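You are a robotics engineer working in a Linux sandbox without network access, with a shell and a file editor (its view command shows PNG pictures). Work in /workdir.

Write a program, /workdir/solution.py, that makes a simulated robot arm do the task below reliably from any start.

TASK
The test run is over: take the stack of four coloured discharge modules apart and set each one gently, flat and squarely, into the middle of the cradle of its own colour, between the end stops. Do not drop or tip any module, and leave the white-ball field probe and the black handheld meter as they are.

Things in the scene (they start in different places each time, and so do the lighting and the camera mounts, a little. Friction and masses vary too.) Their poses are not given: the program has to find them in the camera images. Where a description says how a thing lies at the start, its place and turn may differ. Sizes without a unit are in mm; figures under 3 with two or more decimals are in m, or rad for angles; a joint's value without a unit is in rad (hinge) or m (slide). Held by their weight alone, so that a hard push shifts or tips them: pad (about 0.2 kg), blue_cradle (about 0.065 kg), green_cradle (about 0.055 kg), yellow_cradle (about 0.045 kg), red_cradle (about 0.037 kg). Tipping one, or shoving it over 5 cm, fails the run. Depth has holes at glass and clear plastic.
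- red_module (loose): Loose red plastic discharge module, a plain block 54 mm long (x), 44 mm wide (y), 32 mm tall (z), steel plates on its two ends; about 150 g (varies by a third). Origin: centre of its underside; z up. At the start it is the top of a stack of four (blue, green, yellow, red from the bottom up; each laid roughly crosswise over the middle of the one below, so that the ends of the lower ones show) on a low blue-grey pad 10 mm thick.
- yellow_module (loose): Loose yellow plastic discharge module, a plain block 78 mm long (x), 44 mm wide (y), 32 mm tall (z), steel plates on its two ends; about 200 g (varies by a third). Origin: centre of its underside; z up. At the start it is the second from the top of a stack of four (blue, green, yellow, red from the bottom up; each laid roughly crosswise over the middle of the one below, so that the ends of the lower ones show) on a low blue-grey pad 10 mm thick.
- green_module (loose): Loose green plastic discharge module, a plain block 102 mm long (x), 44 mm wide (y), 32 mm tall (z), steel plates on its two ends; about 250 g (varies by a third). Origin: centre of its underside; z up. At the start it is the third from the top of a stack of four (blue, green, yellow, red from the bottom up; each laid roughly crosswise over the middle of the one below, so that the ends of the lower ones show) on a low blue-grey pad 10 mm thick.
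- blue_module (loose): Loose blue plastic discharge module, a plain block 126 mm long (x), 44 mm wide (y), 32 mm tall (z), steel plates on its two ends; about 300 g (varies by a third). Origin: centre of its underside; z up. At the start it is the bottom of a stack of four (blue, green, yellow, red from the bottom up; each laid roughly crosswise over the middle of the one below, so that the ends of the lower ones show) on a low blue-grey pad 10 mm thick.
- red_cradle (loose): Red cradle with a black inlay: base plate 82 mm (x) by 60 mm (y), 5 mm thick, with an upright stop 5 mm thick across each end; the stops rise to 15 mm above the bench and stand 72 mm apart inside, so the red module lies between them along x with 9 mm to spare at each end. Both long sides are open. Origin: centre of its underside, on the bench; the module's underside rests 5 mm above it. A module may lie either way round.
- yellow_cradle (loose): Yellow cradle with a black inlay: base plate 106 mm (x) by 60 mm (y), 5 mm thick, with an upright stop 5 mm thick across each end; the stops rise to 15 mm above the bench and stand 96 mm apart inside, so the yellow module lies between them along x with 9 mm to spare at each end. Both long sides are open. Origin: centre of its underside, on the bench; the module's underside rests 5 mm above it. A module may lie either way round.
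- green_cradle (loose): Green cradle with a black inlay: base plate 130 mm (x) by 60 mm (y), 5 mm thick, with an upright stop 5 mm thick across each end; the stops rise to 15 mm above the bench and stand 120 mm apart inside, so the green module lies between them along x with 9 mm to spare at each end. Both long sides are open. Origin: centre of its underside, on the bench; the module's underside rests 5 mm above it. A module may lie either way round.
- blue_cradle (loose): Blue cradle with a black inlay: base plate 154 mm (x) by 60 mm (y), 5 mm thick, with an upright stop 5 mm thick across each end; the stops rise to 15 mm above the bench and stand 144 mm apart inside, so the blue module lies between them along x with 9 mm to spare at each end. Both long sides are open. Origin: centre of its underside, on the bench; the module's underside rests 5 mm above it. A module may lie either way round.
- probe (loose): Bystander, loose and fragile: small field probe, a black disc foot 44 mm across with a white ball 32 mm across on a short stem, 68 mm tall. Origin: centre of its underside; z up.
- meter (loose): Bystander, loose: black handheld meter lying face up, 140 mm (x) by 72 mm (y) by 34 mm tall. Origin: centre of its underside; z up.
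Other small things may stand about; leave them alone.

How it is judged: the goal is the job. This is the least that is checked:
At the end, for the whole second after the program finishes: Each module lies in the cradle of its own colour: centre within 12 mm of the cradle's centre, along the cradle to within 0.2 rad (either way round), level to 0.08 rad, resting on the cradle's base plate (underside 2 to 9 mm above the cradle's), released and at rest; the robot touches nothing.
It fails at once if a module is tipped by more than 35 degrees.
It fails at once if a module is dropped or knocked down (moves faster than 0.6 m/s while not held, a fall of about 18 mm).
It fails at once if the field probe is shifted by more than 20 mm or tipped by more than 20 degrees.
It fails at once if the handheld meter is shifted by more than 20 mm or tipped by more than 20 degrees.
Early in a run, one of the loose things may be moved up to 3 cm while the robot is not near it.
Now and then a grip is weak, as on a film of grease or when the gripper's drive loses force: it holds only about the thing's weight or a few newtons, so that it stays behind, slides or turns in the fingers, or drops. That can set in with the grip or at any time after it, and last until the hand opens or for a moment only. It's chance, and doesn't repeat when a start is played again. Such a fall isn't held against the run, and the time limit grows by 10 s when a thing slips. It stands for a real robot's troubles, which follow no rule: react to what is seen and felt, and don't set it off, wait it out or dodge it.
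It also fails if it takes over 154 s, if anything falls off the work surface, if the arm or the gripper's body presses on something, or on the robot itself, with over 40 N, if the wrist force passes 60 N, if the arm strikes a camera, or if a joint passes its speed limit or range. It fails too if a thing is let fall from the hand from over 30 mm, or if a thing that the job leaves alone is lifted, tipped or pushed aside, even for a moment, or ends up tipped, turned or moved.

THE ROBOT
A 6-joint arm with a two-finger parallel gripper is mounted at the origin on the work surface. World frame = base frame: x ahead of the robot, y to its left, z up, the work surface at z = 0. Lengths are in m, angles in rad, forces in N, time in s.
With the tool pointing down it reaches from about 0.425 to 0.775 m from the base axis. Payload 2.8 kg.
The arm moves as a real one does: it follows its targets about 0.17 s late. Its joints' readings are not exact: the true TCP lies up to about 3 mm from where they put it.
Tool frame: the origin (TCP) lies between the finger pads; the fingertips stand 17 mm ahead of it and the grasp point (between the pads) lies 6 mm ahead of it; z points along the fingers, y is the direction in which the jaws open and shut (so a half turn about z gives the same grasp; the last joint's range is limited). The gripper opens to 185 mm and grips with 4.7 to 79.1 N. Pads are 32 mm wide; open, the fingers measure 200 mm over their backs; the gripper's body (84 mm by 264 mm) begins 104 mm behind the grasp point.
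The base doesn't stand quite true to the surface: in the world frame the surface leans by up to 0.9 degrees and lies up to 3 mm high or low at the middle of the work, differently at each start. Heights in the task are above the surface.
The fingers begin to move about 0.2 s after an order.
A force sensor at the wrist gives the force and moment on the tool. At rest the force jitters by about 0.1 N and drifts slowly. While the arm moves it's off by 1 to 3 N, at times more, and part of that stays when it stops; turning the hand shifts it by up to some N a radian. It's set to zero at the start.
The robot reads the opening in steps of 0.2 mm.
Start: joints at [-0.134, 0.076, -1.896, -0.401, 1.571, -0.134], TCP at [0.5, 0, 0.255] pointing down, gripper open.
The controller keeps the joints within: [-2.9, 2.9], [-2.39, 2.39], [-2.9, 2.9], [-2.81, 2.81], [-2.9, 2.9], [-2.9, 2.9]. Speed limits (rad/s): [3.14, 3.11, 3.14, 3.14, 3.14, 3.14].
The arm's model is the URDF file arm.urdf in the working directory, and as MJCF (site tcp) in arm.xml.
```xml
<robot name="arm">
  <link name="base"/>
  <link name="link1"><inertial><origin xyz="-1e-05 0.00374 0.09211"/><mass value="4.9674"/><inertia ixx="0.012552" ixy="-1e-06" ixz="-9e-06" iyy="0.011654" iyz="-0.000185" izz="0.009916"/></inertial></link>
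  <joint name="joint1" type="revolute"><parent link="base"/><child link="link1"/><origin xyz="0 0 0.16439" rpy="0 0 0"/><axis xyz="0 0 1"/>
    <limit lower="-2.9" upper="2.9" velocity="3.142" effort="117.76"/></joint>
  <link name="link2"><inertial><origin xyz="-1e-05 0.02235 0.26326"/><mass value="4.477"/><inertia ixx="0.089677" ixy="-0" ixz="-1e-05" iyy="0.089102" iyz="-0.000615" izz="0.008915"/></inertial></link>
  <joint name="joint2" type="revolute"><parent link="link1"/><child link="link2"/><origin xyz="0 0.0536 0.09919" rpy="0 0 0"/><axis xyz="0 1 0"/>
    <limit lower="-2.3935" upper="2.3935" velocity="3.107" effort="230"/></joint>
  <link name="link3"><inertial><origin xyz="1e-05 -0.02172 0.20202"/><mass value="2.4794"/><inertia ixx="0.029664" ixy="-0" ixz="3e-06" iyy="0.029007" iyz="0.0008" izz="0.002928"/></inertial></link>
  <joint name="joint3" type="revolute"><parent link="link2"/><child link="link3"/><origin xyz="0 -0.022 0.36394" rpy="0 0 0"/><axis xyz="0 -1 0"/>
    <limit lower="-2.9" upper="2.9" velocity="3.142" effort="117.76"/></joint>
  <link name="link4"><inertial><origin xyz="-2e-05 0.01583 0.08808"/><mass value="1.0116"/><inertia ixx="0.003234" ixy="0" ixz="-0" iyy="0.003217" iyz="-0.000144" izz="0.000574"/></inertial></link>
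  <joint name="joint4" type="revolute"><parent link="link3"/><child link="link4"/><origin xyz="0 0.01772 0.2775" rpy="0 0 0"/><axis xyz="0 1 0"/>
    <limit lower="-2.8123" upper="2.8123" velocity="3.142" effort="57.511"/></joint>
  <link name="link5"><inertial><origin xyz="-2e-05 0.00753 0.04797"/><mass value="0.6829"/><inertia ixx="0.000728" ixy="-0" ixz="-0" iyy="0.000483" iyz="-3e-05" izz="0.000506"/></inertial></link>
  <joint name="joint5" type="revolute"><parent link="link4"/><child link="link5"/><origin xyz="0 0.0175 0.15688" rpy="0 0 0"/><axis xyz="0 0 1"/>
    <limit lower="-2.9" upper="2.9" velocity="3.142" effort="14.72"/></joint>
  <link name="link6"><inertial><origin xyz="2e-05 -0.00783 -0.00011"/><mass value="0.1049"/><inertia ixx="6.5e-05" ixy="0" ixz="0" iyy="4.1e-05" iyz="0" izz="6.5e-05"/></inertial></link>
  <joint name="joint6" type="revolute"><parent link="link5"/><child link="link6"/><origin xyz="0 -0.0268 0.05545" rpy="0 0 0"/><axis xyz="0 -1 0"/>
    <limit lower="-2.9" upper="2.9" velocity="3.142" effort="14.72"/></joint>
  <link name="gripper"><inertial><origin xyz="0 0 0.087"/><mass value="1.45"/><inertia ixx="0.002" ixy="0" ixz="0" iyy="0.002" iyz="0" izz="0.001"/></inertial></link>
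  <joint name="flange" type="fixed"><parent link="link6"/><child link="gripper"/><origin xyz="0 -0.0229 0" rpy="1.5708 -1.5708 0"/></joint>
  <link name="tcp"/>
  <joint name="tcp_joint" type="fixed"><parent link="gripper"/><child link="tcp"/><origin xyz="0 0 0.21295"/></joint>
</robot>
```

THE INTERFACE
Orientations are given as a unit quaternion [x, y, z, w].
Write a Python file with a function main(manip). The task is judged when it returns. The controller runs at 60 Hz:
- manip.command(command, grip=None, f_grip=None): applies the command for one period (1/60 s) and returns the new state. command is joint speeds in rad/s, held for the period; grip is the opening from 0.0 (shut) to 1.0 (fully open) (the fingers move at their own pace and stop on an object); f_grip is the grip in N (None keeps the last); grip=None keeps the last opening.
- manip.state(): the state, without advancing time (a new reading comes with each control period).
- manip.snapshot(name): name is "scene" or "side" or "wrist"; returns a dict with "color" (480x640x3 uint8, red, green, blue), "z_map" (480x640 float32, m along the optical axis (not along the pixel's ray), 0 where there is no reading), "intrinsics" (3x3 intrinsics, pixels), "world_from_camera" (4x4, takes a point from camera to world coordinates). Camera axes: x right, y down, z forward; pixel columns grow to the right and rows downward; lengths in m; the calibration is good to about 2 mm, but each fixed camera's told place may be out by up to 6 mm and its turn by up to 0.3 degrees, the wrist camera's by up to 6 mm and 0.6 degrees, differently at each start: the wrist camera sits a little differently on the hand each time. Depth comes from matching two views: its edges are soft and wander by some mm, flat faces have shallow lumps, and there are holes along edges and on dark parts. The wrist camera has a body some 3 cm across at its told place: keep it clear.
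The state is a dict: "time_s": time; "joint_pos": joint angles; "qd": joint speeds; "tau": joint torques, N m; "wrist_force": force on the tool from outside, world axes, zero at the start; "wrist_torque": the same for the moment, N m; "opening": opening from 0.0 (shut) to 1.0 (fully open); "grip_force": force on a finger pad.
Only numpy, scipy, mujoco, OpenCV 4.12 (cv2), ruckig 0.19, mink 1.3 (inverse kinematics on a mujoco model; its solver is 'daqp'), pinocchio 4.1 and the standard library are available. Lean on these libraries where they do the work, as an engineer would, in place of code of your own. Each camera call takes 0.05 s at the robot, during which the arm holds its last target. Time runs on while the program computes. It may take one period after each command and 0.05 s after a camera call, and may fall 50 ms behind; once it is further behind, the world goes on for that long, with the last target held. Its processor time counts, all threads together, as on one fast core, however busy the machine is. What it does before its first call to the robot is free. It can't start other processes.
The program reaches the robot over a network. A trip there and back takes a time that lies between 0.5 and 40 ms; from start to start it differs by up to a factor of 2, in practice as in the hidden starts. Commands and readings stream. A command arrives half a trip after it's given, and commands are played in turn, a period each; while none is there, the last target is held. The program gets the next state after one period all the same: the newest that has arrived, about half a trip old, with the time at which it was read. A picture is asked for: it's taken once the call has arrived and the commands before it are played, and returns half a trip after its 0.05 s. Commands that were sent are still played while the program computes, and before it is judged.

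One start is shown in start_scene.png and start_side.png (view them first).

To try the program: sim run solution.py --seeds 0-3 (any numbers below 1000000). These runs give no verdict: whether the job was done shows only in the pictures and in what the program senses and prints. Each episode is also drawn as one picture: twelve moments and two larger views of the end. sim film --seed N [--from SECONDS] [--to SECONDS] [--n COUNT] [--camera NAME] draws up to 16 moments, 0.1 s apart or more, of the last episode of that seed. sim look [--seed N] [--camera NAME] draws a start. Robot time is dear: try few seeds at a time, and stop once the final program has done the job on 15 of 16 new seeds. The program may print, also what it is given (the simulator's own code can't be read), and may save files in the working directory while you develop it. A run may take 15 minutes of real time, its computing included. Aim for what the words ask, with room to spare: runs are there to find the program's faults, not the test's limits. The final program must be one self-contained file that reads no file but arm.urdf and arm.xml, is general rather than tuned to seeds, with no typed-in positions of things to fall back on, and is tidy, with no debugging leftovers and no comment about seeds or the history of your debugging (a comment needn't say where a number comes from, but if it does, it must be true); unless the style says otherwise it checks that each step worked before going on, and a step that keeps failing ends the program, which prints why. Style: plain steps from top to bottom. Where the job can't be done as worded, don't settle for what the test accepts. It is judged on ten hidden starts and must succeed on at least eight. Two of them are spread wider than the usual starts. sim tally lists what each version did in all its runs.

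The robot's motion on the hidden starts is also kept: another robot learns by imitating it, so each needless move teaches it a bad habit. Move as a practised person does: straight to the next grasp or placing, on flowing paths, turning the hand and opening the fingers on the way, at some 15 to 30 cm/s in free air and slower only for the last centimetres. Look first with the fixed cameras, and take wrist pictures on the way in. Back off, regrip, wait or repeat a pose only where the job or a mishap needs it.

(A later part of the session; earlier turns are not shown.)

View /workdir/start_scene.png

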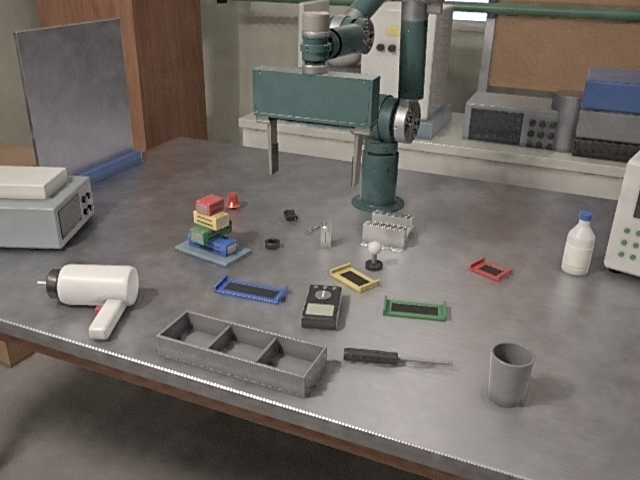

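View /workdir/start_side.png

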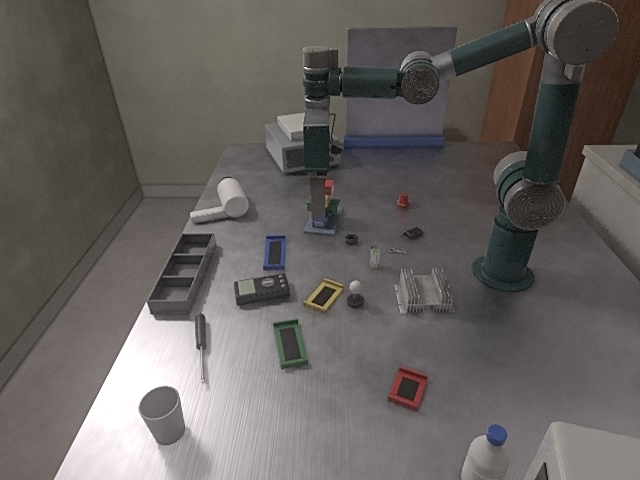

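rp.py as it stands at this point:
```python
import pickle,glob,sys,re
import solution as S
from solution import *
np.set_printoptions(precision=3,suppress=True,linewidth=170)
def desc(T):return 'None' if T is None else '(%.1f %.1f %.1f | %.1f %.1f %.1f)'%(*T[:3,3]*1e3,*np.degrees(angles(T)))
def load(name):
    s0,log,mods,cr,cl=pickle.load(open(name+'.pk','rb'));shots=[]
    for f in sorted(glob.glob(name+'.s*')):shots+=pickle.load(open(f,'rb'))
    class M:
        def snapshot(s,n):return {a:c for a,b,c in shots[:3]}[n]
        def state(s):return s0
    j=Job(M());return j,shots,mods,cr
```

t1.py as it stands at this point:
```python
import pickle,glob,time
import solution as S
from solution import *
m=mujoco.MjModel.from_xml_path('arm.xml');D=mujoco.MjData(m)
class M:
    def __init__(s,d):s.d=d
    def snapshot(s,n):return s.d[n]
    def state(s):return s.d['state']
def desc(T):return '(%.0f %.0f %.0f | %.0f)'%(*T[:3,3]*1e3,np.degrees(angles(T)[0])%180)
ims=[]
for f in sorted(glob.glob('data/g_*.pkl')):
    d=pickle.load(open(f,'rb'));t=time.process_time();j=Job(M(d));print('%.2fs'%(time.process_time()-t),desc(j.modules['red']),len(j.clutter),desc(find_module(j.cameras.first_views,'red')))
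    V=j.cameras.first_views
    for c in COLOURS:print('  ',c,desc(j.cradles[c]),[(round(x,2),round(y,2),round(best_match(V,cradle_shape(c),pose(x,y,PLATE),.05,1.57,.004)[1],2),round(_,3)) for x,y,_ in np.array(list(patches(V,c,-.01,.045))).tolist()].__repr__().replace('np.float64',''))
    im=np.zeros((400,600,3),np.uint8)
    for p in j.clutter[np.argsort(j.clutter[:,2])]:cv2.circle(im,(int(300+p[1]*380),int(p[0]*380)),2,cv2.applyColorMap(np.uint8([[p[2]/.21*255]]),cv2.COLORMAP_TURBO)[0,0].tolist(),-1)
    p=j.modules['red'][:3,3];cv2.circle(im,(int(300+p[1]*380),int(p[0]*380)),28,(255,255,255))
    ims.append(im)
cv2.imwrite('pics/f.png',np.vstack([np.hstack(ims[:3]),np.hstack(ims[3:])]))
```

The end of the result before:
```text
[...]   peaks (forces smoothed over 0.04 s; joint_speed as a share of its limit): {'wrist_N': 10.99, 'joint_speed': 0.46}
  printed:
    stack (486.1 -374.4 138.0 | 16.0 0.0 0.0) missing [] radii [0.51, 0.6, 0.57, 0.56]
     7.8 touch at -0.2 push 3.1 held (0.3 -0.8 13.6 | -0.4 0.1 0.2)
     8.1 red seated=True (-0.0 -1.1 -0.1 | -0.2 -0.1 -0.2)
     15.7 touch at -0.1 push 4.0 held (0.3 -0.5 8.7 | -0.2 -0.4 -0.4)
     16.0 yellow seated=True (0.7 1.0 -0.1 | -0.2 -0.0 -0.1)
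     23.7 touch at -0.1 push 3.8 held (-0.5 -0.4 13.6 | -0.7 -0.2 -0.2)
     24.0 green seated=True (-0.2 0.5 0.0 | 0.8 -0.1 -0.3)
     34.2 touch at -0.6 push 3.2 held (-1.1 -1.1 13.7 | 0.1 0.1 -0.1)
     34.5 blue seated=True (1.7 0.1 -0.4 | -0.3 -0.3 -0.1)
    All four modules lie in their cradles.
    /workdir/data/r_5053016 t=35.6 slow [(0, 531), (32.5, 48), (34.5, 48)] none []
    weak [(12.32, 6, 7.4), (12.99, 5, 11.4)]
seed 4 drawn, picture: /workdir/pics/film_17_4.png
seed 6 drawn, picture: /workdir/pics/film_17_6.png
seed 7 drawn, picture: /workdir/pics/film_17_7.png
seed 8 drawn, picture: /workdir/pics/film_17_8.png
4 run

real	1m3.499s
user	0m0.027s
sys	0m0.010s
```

```bash
cd /workdir; tail -13 data/r_5051240.txt; python plot.py data/r_5051240.pk 17 34; sim film --seed 4 --from 23 --to 30 --n 16 --camera side
```

View /workdir/pics/plot.png

```text
 20.9 #17 module green (554.1 -6.6 36.6 | 88.0 0.3 0.1) d=(0.4 -0.1 -0.2 | 0.2 0.3 0.3)
 20.9 #17 cradle green (554.1 -6.7 4.4 | 88.6 0.0 0.0) d=(0.2 -1.2 -0.1 | 0.8 0.0 0.0)
 22.6 #18 module blue (473.4 243.2 41.4 | 59.0 0.1 0.1) d=(-2.5 -3.4 -0.6 | 0.9 0.1 0.1)
 23.1 #19 module blue (473.0 243.2 41.3 | 58.4 0.1 0.0) d=(-0.3 0.4 -0.1 | -0.5 0.0 -0.1)
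 25.5 #20 module blue (469.3 241.1 41.4 | 58.9 0.1 -0.1) d=(-3.7 2.1 0.1 | 0.5 0.0 -0.1)
 26.1 #21 module blue (469.4 241.4 41.4 | 59.6 0.1 0.1) d=(0.3 -0.0 -0.0 | 0.7 -0.1 0.2)
 26.6 #22 module blue (468.9 241.4 41.3 | 58.8 0.1 0.0) d=(-0.2 0.4 -0.1 | -0.8 0.0 -0.0)
 30.8 #23 cradle blue (376.8 -343.3 4.8 | 69.6 0.0 0.0) d=(-4.8 0.3 -0.2 | 1.4 0.0 0.0)
 30.8 #23 module blue (381.5 -342.5 106.8 | 68.4 -0.0 0.0) d=(0.4 -1.2 -1.2 | 0.2 0.1 0.0)
 31.5 #24 module blue (375.9 -345.2 67.0 | 69.4 0.1 0.3) d=(-0.5 -0.1 0.0 | -0.1 0.1 0.3)
 31.5 #24 cradle blue (376.2 -343.2 4.6 | 69.1 0.0 0.0) d=(-0.1 0.6 -0.2 | -0.5 0.0 0.0)
 32.5 #25 module blue (376.8 -343.6 36.8 | 69.3 0.1 0.3) d=(0.1 -0.4 -0.2 | 0.2 0.1 0.3)
 32.5 #25 cradle blue (377.1 -343.3 4.5 | 69.5 0.0 0.0) d=(0.2 -0.9 -0.1 | 0.4 0.0 0.0)picture: /workdir/pics/part_0_4.png
```

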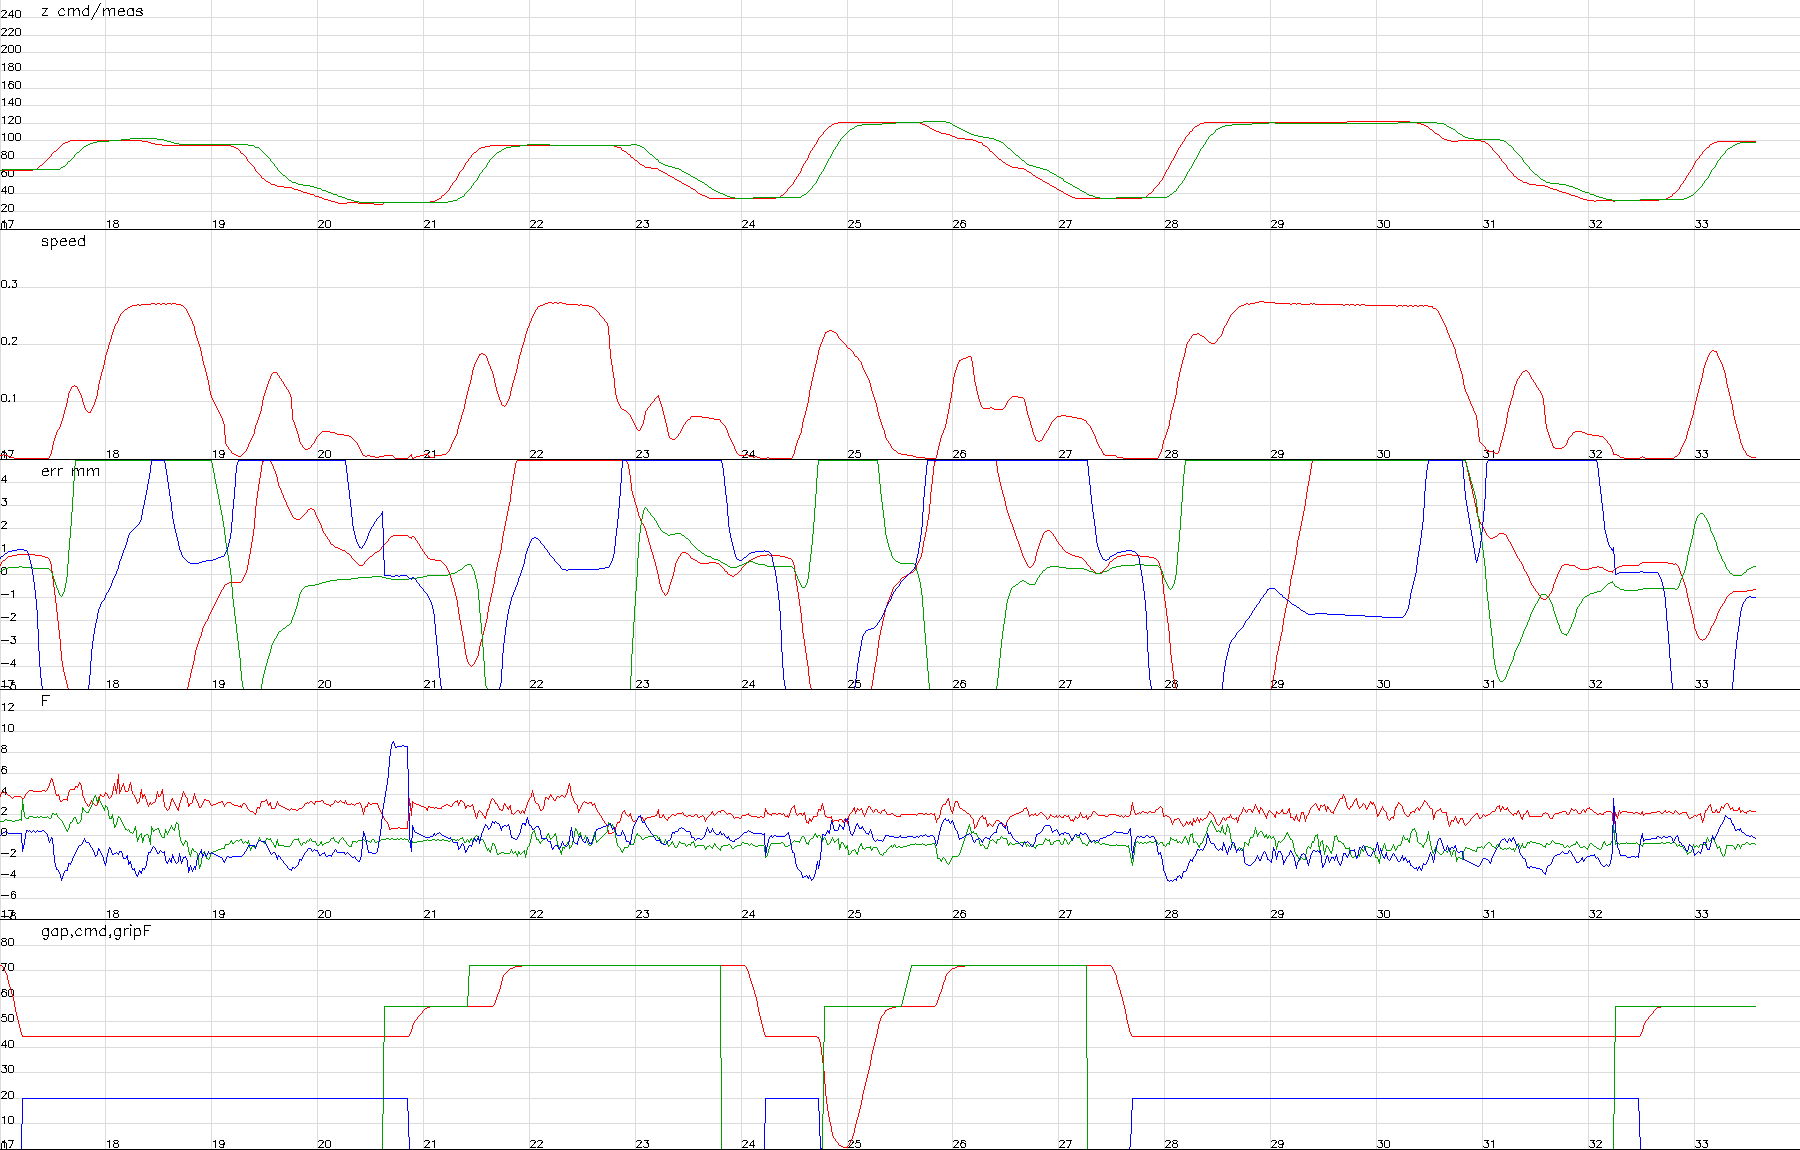

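```bash
cd /workdir; cat > src/y_drop.py <<'E'

import random
_F={}
def _fault(s,c,g,f):
    j=_J[0]
    if getattr(j,'held',None) is not None:
        e=_F.setdefault(j.colour,[s.t+random.uniform(.55,1.9),0])
        if s.t>e[0] and e[1]<9:
            if e[1]==0:print(' %.1f INJECT drop'%s.t,desc(j.arm.hand()))
            e[1]+=1;g=.05/STROKE
    return c,g,f
E
cat > src/y_ends.py <<'E'

_gr=grasps
def grasps(c):
    a=list(_gr(c));return {'red':a[-2:],'yellow':a[7:],'green':a[-1:],'blue':a[-2:]}[c]
E
cat dev.py src/y_drop.py > dev_drop.py; cat dev.py src/y_ends.py > dev_ends.py; sim run dev_drop.py --seeds 9-11;  sim run dev_ends.py --seeds 12
```

```text
seed 9: ran (48.94 s, 0.7 s of it while the program computed)
  peaks (forces smoothed over 0.04 s; joint_speed as a share of its limit): {'wrist_N': 13.38, 'joint_speed': 0.5}
  printed:
    stack (505.3 3.0 138.0 | 28.9 0.0 0.0) missing [] radii [0.57, 0.66, 0.72, 0.46]
     3.6 INJECT drop (508.0 16.3 155.5 | 33.1 0.0 0.4)
    red module: it slipped out of the fingers
     10.2 touch at 0.1 push 4.5 held (-0.7 -0.4 13.8 | 0.1 -0.2 -0.4)
     10.5 red seated=True (0.1 -0.8 0.2 | -0.8 0.2 0.3)
     14.6 INJECT drop (513.7 4.0 120.6 | 113.0 -0.1 0.6)
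    yellow module: it slipped out of the fingers
     21.0 touch at 0.2 push 4.0 held (1.3 -0.4 13.8 | 0.6 -0.1 0.1)
     21.3 yellow seated=True (0.0 -1.4 0.1 | -0.8 0.1 0.7)
     25.6 INJECT drop (549.4 -49.9 93.1 | 30.7 0.1 -0.0)
    green module: it slipped out of the fingers
     33.1 touch at 0.2 push 3.8 held (-0.3 -0.3 13.9 | 0.4 0.0 0.2)
     33.4 green seated=True (0.5 -1.3 0.2 | -0.2 0.2 0.4)
     38.1 INJECT drop (502.4 -39.3 81.5 | 93.5 0.2 0.5)
    blue module: it slipped out of the fingers
     46.0 touch at -0.5 push 5.6 held (-0.7 -0.9 13.3 | 0.6 -0.2 0.3)
     46.3 blue seated=True (1.7 0.6 -0.3 | -0.3 -0.3 -0.0)
    All four modules lie in their cradles.
    /workdir/data/r_5160406 t=47.3 slow [(0, 755), (15.7, 52), (16.5, 50), (26.8, 64), (27.8, 60), (31.6, 46), (39.3, 85), (40.7, 80), (44.2, 50)] none ['4.8m', '15.7m', '26.8m', '39.3m']
    weak []
seed 10: ran (39.58 s, 0.78 s of it while the program computed)
  peaks (forces smoothed over 0.04 s; joint_speed as a share of its limit): {'wrist_N': 7.05, 'joint_speed': 0.58}
  printed:
    stack (565.6 156.3 138.0 | 141.3 0.0 0.0) missing [] radii [0.64, 0.59, 0.54, 0.48]
     3.9 INJECT drop (567.2 154.2 151.6 | -39.3 -0.1 0.0)
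    red module: it slipped out of the fingers
      GRASP (0.0 0.0 -6.0 | 90.0 0.0 0.0) 0.082
     12.4 touch at 0.4 push 3.6 held (-0.9 -0.2 4.9 | -89.3 0.2 0.2)
     12.7 red seated=True (1.7 1.0 0.2 | 0.4 0.2 -0.2)
     18.0 INJECT drop (585.0 0.3 124.9 | -15.2 0.0 0.1)
    yellow module: it slipped out of the fingers
     23.7 touch at 0.0 push 3.1 held (-0.1 -0.2 13.3 | -0.1 0.1 -0.1)
     24.0 yellow seated=True (0.8 0.9 -0.0 | -0.4 -0.3 0.1)
     28.9 INJECT drop (575.3 4.3 93.7 | -53.0 -0.0 0.2)
    green module: it slipped out of the fingers
    green module: it is not between the fingers
    green module: it is not lying upright where it was expected
    green module: it is not lying upright where it was expected
    green module: it is not lying upright where it was expected
    green module: it is not lying upright where it was expected
    Stopped: the green module is not in its cradle after 6 attempts.
    /workdir/data/r_5145223 t=37.6 slow [(0, 752), (19.0, 100), (19.6, 46), (30.1, 61), (31.8, 60), (32.8, 63), (33.4, 52), (33.7, 52), (34.1, 54), (34.8, 56), (35.2, 56), (35.9, 56), (36.4, 56), (37.1, 55)] none ['5.1m', '19.0m', '30.1m', '32.2m', '32.8m', '33.4m', '33.7m', '34.1m', '34.1m', '34.8m', '35.2m', '35.2m', '35.9m', '36.4m', '36.4m', '37.1m', '37.6m']
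    weak []
seed 11: ran (56.44 s, 0.49 s of it while the program computed)
  peaks (forces smoothed over 0.04 s; joint_speed as a share of its limit): {'wrist_N': 9.83, 'joint_speed': 0.57}
  printed:
    stack (372.7 282.4 138.0 | 171.5 0.0 0.0) missing [] radii [0.59, 0.49, 0.6, 0.55]
    red module: the grip was weak
      GRASP (0.0 0.0 -6.0 | 90.0 0.0 0.0) 0.082
     7.8 INJECT drop (361.2 271.3 133.0 | 82.0 -0.2 0.0)
     11.2 touch at -0.0 push 3.3 held (-0.7 0.1 4.3 | -88.6 0.1 0.0)
     11.5 red seated=True (1.1 2.1 0.1 | -0.8 -0.0 -0.1)
     15.6 INJECT drop (362.7 267.6 118.8 | 74.4 0.1 -0.2)
    yellow module: it slipped out of the fingers
    yellow module: it slipped out of the fingers
     26.5 touch at -0.1 push 5.0 held (0.1 -0.7 13.8 | -0.1 0.3 0.1)
     26.8 yellow seated=True (0.4 0.7 0.0 | -0.8 -0.1 0.1)
    green module: it is not lying upright where it was expected
     34.8 INJECT drop (562.5 10.3 83.6 | -57.8 2.6 0.2)
    green module: it slipped out of the fingers
     41.0 touch at -0.1 push 5.9 held (-1.1 -0.8 13.5 | 0.3 0.1 0.2)
     41.3 green seated=True (0.9 1.5 0.1 | 0.9 -0.1 0.1)
     46.5 INJECT drop (370.0 260.9 90.7 | -105.2 -0.1 0.1)
    blue module: it slipped out of the fingers
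      GRASP (0.0 0.0 -15.0 | 0.0 0.0 0.0) 0.055999999999999994
     53.5 touch at 0.1 push 5.1 held (1.0 -0.2 13.6 | -0.5 -0.2 -0.2)
     53.8 blue seated=True (-0.2 1.6 0.2 | 0.4 0.0 0.2)
    All four modules lie in their cradles.
    /workdir/data/r_5190055 t=54.8 slow [(0, 546), (16.9, 52), (17.8, 49), (30.4, 67), (31.2, 58), (35.8, 62), (36.7, 60), (47.7, 95), (48.8, 83), (51.8, 50)] none ['16.9m', '20.4m', '29.7m', '30.1m', '30.4m', '35.8m', '47.7m']
    weak [(3.7, 27, 4.8), (3.87, 26, 4.8), (19.4, 21, 6.3), (19.6, 21, 14.0)]
seed 9 drawn, picture: /workdir/pics/film_20_9.png
seed 10 drawn, picture: /workdir/pics/film_20_10.png
seed 11 drawn, picture: /workdir/pics/film_20_11.png
3 run
seed 12: ran (33.22 s, 0.46 s of it while the program computed)
  peaks (forces smoothed over 0.04 s; joint_speed as a share of its limit): {'wrist_N': 26.67, 'joint_speed': 0.58}
  printed:
    stack (546.8 57.7 138.0 | 172.1 0.0 0.0) missing [] radii [0.7, 0.72, 0.63, 0.52]
      GRASP (0.0 0.0 -6.0 | 90.0 0.0 0.0) 0.082
     7.1 touch at 0.4 push 3.5 held (0.3 0.2 4.8 | -88.5 -0.1 0.0)
     7.4 red seated=True (0.6 1.6 0.3 | -3.3 0.0 0.2)
      GRASP (9.5 0.0 -6.0 | 0.0 0.0 0.0) 0.055999999999999994
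     14.1 touch at 0.2 push 3.9 held (-8.9 -0.0 4.9 | -0.2 0.0 0.1)
     14.4 yellow seated=True (1.8 -0.6 -0.1 | -0.7 -0.3 0.1)
      GRASP (0.0 0.0 -6.0 | 90.0 0.0 0.0) 0.11399999999999999
     22.1 touch at 0.3 push 3.2 held (0.5 -0.7 4.7 | -90.1 -0.2 -0.0)
     22.4 green seated=True (-1.0 0.9 0.2 | -0.4 -0.0 0.0)
      GRASP (0.0 0.0 -6.0 | 90.0 0.0 0.0) 0.154
     30.4 touch at 3.9 push 12.0 held (-0.5 0.4 4.8 | -90.0 0.0 -0.3)
     30.7 blue seated=True (0.7 3.2 0.1 | 0.2 -0.0 -0.1)
    All four modules lie in their cradles.
    /workdir/data/r_5231602 t=31.7 slow [(0, 527), (29.0, 48)] none []
    weak []
seed 12 drawn, picture: /workdir/pics/film_21_12.png
1 run
```

```bash
cd /workdir; sed -n 1,12p data/r_5145223.txt; grep green data/r_5145223.txt | head -12; echo; sed -n 1,40p data/r_5190055.txt; tail -8 data/r_5231602.txt; cat > sh.py <<'E'
from rp import *
ims=[]
for a in sys.argv[1:]:
    n,ks=a.split(':');j,shots,_,_=load('data/r_'+n)
    ims+=[shots[int(k)][2]['color'][...,::-1] for k in ks.split(',')]
while len(ims)%3:ims.append(ims[0]*0)
cv2.imwrite('pics/f.png',np.vstack([np.hstack(ims[i:i+3]) for i in range(0,len(ims),3)]))
E
```

View /workdir/pics/film_20_10.png

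```text
  1.7 #3 module red (566.4 157.2 138.0 | -38.7 -0.2 -0.7) d=(0.0 1.2 -0.0 | -0.1 -0.2 -0.7)
  2.2 #4 module red (566.4 157.4 137.8 | -38.9 -0.2 0.1) d=(-0.1 0.2 -0.1 | -0.2 0.0 0.7)
  5.1 #5 module red None d=None
  6.2 #9 module red (603.7 -7.0 32.0 | -113.0 -0.5 0.3) d=(0.5 -0.4 -0.7 | 3.9 -0.5 0.3)
  7.9 #10 module red (602.5 -7.9 32.0 | -113.5 -0.1 0.0) d=(1.3 -0.7 -0.1 | -0.6 0.4 -0.3)
 10.9 #11 cradle red (565.0 -296.2 5.3 | -65.3 0.0 0.0) d=(1.2 -0.0 0.3 | -0.5 0.0 0.0)
 10.9 #11 module red (558.0 -290.4 96.7 | -66.0 0.1 0.2) d=(0.3 -1.2 -1.1 | 0.8 0.2 -0.0)
 11.4 #12 module red (563.5 -297.8 66.7 | -65.3 0.1 0.3) d=(-0.1 0.3 -0.0 | -0.1 0.1 0.3)
 11.4 #12 cradle red (565.1 -296.2 5.4 | -64.6 0.0 0.0) d=(0.1 0.1 0.0 | 0.7 0.0 0.0)
 12.7 #13 module red (566.9 -297.5 37.5 | -64.9 0.2 -0.2) d=(0.9 0.4 -0.2 | -0.3 0.4 -0.3)
 12.7 #13 cradle red (565.3 -296.4 5.3 | -65.3 0.0 0.0) d=(0.3 0.0 -0.0 | -0.7 0.0 0.0)
 15.0 #14 module yellow (567.0 152.5 105.8 | 51.6 -0.1 -0.1) d=(-2.1 -3.5 -0.2 | 0.2 -0.1 -0.1)
 25.7 #26 module green (563.3 156.6 73.6 | -38.4 -0.3 0.0) d=(-2.0 -1.2 -0.4 | 0.2 -0.3 0.0)
 26.1 #27 module green (564.6 155.6 73.6 | -38.1 -0.2 0.1) d=(1.7 0.0 -0.0 | 0.4 0.1 0.1)
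 30.1 #28 module green None d=None
 31.8 #32 module green (521.8 -42.1 44.1 | 33.2 0.1 0.5) d=(-7.0 -5.6 -0.5 | -5.4 0.1 0.5)
 32.2 #33 module green None d=None
 32.8 #34 module green None d=None
 33.4 #38 module green None d=None
 33.7 #39 module green None d=None
 34.1 #40 module green None d=None
 34.1 #44 module green None d=None
 34.8 #45 module green None d=None
 35.2 #46 module green None d=None

  2.1 #3 module red (362.0 274.5 137.8 | -10.1 0.1 -0.0) d=(-9.5 -9.4 -0.2 | -1.6 0.1 -0.0)
  2.6 #4 module red (362.1 272.8 137.8 | -9.9 -0.1 -0.2) d=(0.5 -1.7 -0.0 | 0.2 -0.1 -0.2)
  4.5 #5 module red (359.6 272.1 137.7 | -9.5 -0.6 -0.3) d=(-1.9 -0.7 -32.9 | 0.3 -0.5 -0.0)
  5.4 #6 module red (359.9 271.9 137.7 | -9.1 -0.1 -0.0) d=(0.4 -0.1 0.1 | 0.4 0.5 0.3)
  5.4 #7 module red (359.9 272.0 137.7 | -9.1 -0.1 -0.3) d=(-0.1 0.0 -0.0 | -0.0 -0.0 -0.3)
  6.6 #8 module red (360.3 270.9 137.8 | -8.0 0.2 0.1) d=(0.6 -1.0 0.0 | 1.1 0.3 0.4)
  9.1 #9 cradle red (514.5 272.1 4.8 | -88.2 0.0 0.0) d=(21.3 3.9 -0.2 | -0.7 0.0 0.0)
  9.1 #9 module red (461.2 291.0 169.8 | -69.8 0.3 -0.5) d=(-0.0 -0.8 -1.7 | 2.0 0.1 -0.5)
 10.2 #10 module red (516.3 272.6 68.8 | -88.8 0.1 0.5) d=(-0.1 0.1 -0.0 | -0.6 -0.0 0.5)
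 10.2 #10 cradle red (513.4 273.0 4.7 | -86.9 0.0 0.0) d=(-1.0 -1.0 -0.2 | 1.3 0.0 0.0)
 11.5 #11 module red (515.6 272.6 36.7 | -88.7 -0.0 -0.1) d=(0.1 0.7 0.1 | -1.8 -0.1 -0.3)
 11.5 #11 cradle red (513.4 273.6 4.6 | -87.9 0.0 0.0) d=(-0.6 0.1 -0.1 | -1.0 0.0 0.0)
 13.2 #12 module yellow (361.3 270.4 105.7 | 77.0 -0.2 -0.0) d=(-13.6 9.5 -0.3 | -4.6 -0.2 -0.0)
 13.9 #13 module yellow (361.7 269.9 105.6 | 75.7 0.0 -0.4) d=(-0.3 -0.6 -0.2 | -1.3 0.2 -0.3)
 16.9 #14 module yellow None d=None
 17.8 #18 module yellow (523.8 144.7 31.6 | -17.3 -0.1 0.0) d=(0.9 2.0 -0.8 | 1.3 -0.1 0.0)
 18.3 #19 module yellow (522.6 145.1 31.6 | -16.8 -0.2 0.0) d=(-1.3 0.0 -0.0 | 0.4 -0.1 -0.0)
 20.4 #20 module yellow None d=None
 20.8 #21 module yellow (520.1 144.2 31.7 | -17.4 -0.1 -0.1) d=(-2.1 -1.6 0.1 | -0.5 0.1 -0.1)
 20.8 #22 module yellow (520.4 144.2 31.7 | -17.8 -0.3 -0.2) d=(0.3 0.1 -0.0 | -0.4 -0.2 -0.1)
 21.4 #23 module yellow (520.5 143.7 31.6 | -16.5 -0.2 -0.2) d=(0.3 -0.5 -0.1 | 1.3 0.1 0.0)
 24.7 #24 cradle yellow (414.5 -272.2 4.4 | -72.6 0.0 0.0) d=(2.2 2.1 -0.6 | -0.6 0.0 0.0)
 24.7 #24 module yellow (434.4 -226.2 131.6 | -65.7 0.5 -0.1) d=(-0.2 -0.8 -1.1 | 0.2 0.4 0.1)
 25.5 #25 module yellow (415.7 -271.7 67.7 | -72.7 0.0 0.2) d=(0.3 0.0 -0.0 | -0.2 -0.1 0.0)
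 25.5 #25 cradle yellow (416.0 -270.5 4.3 | -73.2 0.0 0.0) d=(-1.2 1.9 -0.2 | -0.6 0.0 0.0)
 26.8 #26 module yellow (417.4 -271.4 36.1 | -73.0 -0.1 0.1) d=(0.3 0.5 -0.0 | 0.2 0.1 -0.0)
 26.8 #26 cradle yellow (416.6 -271.2 4.1 | -72.2 0.0 0.0) d=(0.9 0.4 -0.2 | 1.0 0.0 0.0)
 29.7 #27 module green None d=None
 30.1 #28 module green None d=None
 30.4 #29 module green None d=None
 31.2 #33 module green (440.0 242.4 37.6 | -1.1 6.6 1.2) d=(2.9 -0.9 -2.1 | -0.3 6.6 1.2)
 31.8 #34 module green (440.1 243.0 37.7 | -0.7 6.6 1.1) d=(0.0 0.6 0.1 | 0.4 0.0 -0.2)
 35.2 #35 cradle green (582.6 -161.7 4.7 | -90.2 0.0 0.0) d=(-1.2 2.6 -0.3 | -0.3 0.0 0.0)
 35.2 #35 module green (579.6 -85.4 56.1 | -78.4 -26.1 0.7) d=(-17.1 1.6 -43.6 | 2.1 -26.7 0.3)
 35.8 #36 module green None d=None
 36.7 #40 module green (583.1 -76.0 43.1 | -86.2 -13.2 -1.0) d=(-1.5 -8.2 -9.2 | 1.4 -13.2 -1.0)
 37.4 #41 module green (582.2 -77.3 43.0 | -85.6 -13.2 -0.9) d=(1.2 -1.0 -0.3 | 0.6 -0.0 0.2)
 39.4 #42 cradle green (583.0 -161.8 4.5 | -90.0 0.0 0.0) d=(0.1 0.4 -0.2 | 0.2 0.0 0.0)
 39.4 #42 module green (581.5 -104.7 92.8 | -87.1 -7.9 -0.9) d=(-1.7 -0.6 -1.5 | 0.3 -0.0 -0.0)
 40.0 #43 module green (584.4 -162.8 66.3 | -90.0 -0.0 0.3) d=(0.5 -0.2 0.0 | 0.0 0.1 0.2)
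 24.6 #18 module blue (542.6 44.1 42.5 | -106.9 -0.2 -0.3) d=(14.0 -2.3 0.5 | -9.0 -0.2 -0.3)
 26.1 #19 module blue (542.6 42.6 42.2 | -106.8 -0.1 0.2) d=(1.5 0.3 -0.3 | 0.1 0.1 0.4)
 29.0 #20 cradle blue (444.0 -272.4 4.7 | -115.1 0.0 0.0) d=(-1.4 1.6 -0.3 | -0.5 0.0 0.0)
 29.0 #20 module blue (455.8 -235.1 129.0 | -113.3 -0.1 -0.8) d=(-0.5 -0.6 -1.2 | 0.3 0.1 -0.5)
 29.7 #21 module blue (443.5 -273.9 67.3 | -115.3 -0.1 0.2) d=(0.1 0.1 0.0 | -0.3 -0.0 0.2)
 29.7 #21 cradle blue (444.3 -272.4 4.6 | -114.9 0.0 0.0) d=(-0.1 0.3 -0.1 | 0.2 0.0 0.0)
 30.7 #22 module blue (446.4 -274.3 36.7 | -114.7 -0.0 -0.1) d=(0.2 1.4 -3.8 | 0.3 0.0 -0.3)
 30.7 #22 cradle blue (443.8 -272.3 4.6 | -115.0 0.0 0.0) d=(0.1 -0.5 0.0 | -0.0 0.0 0.0)
```

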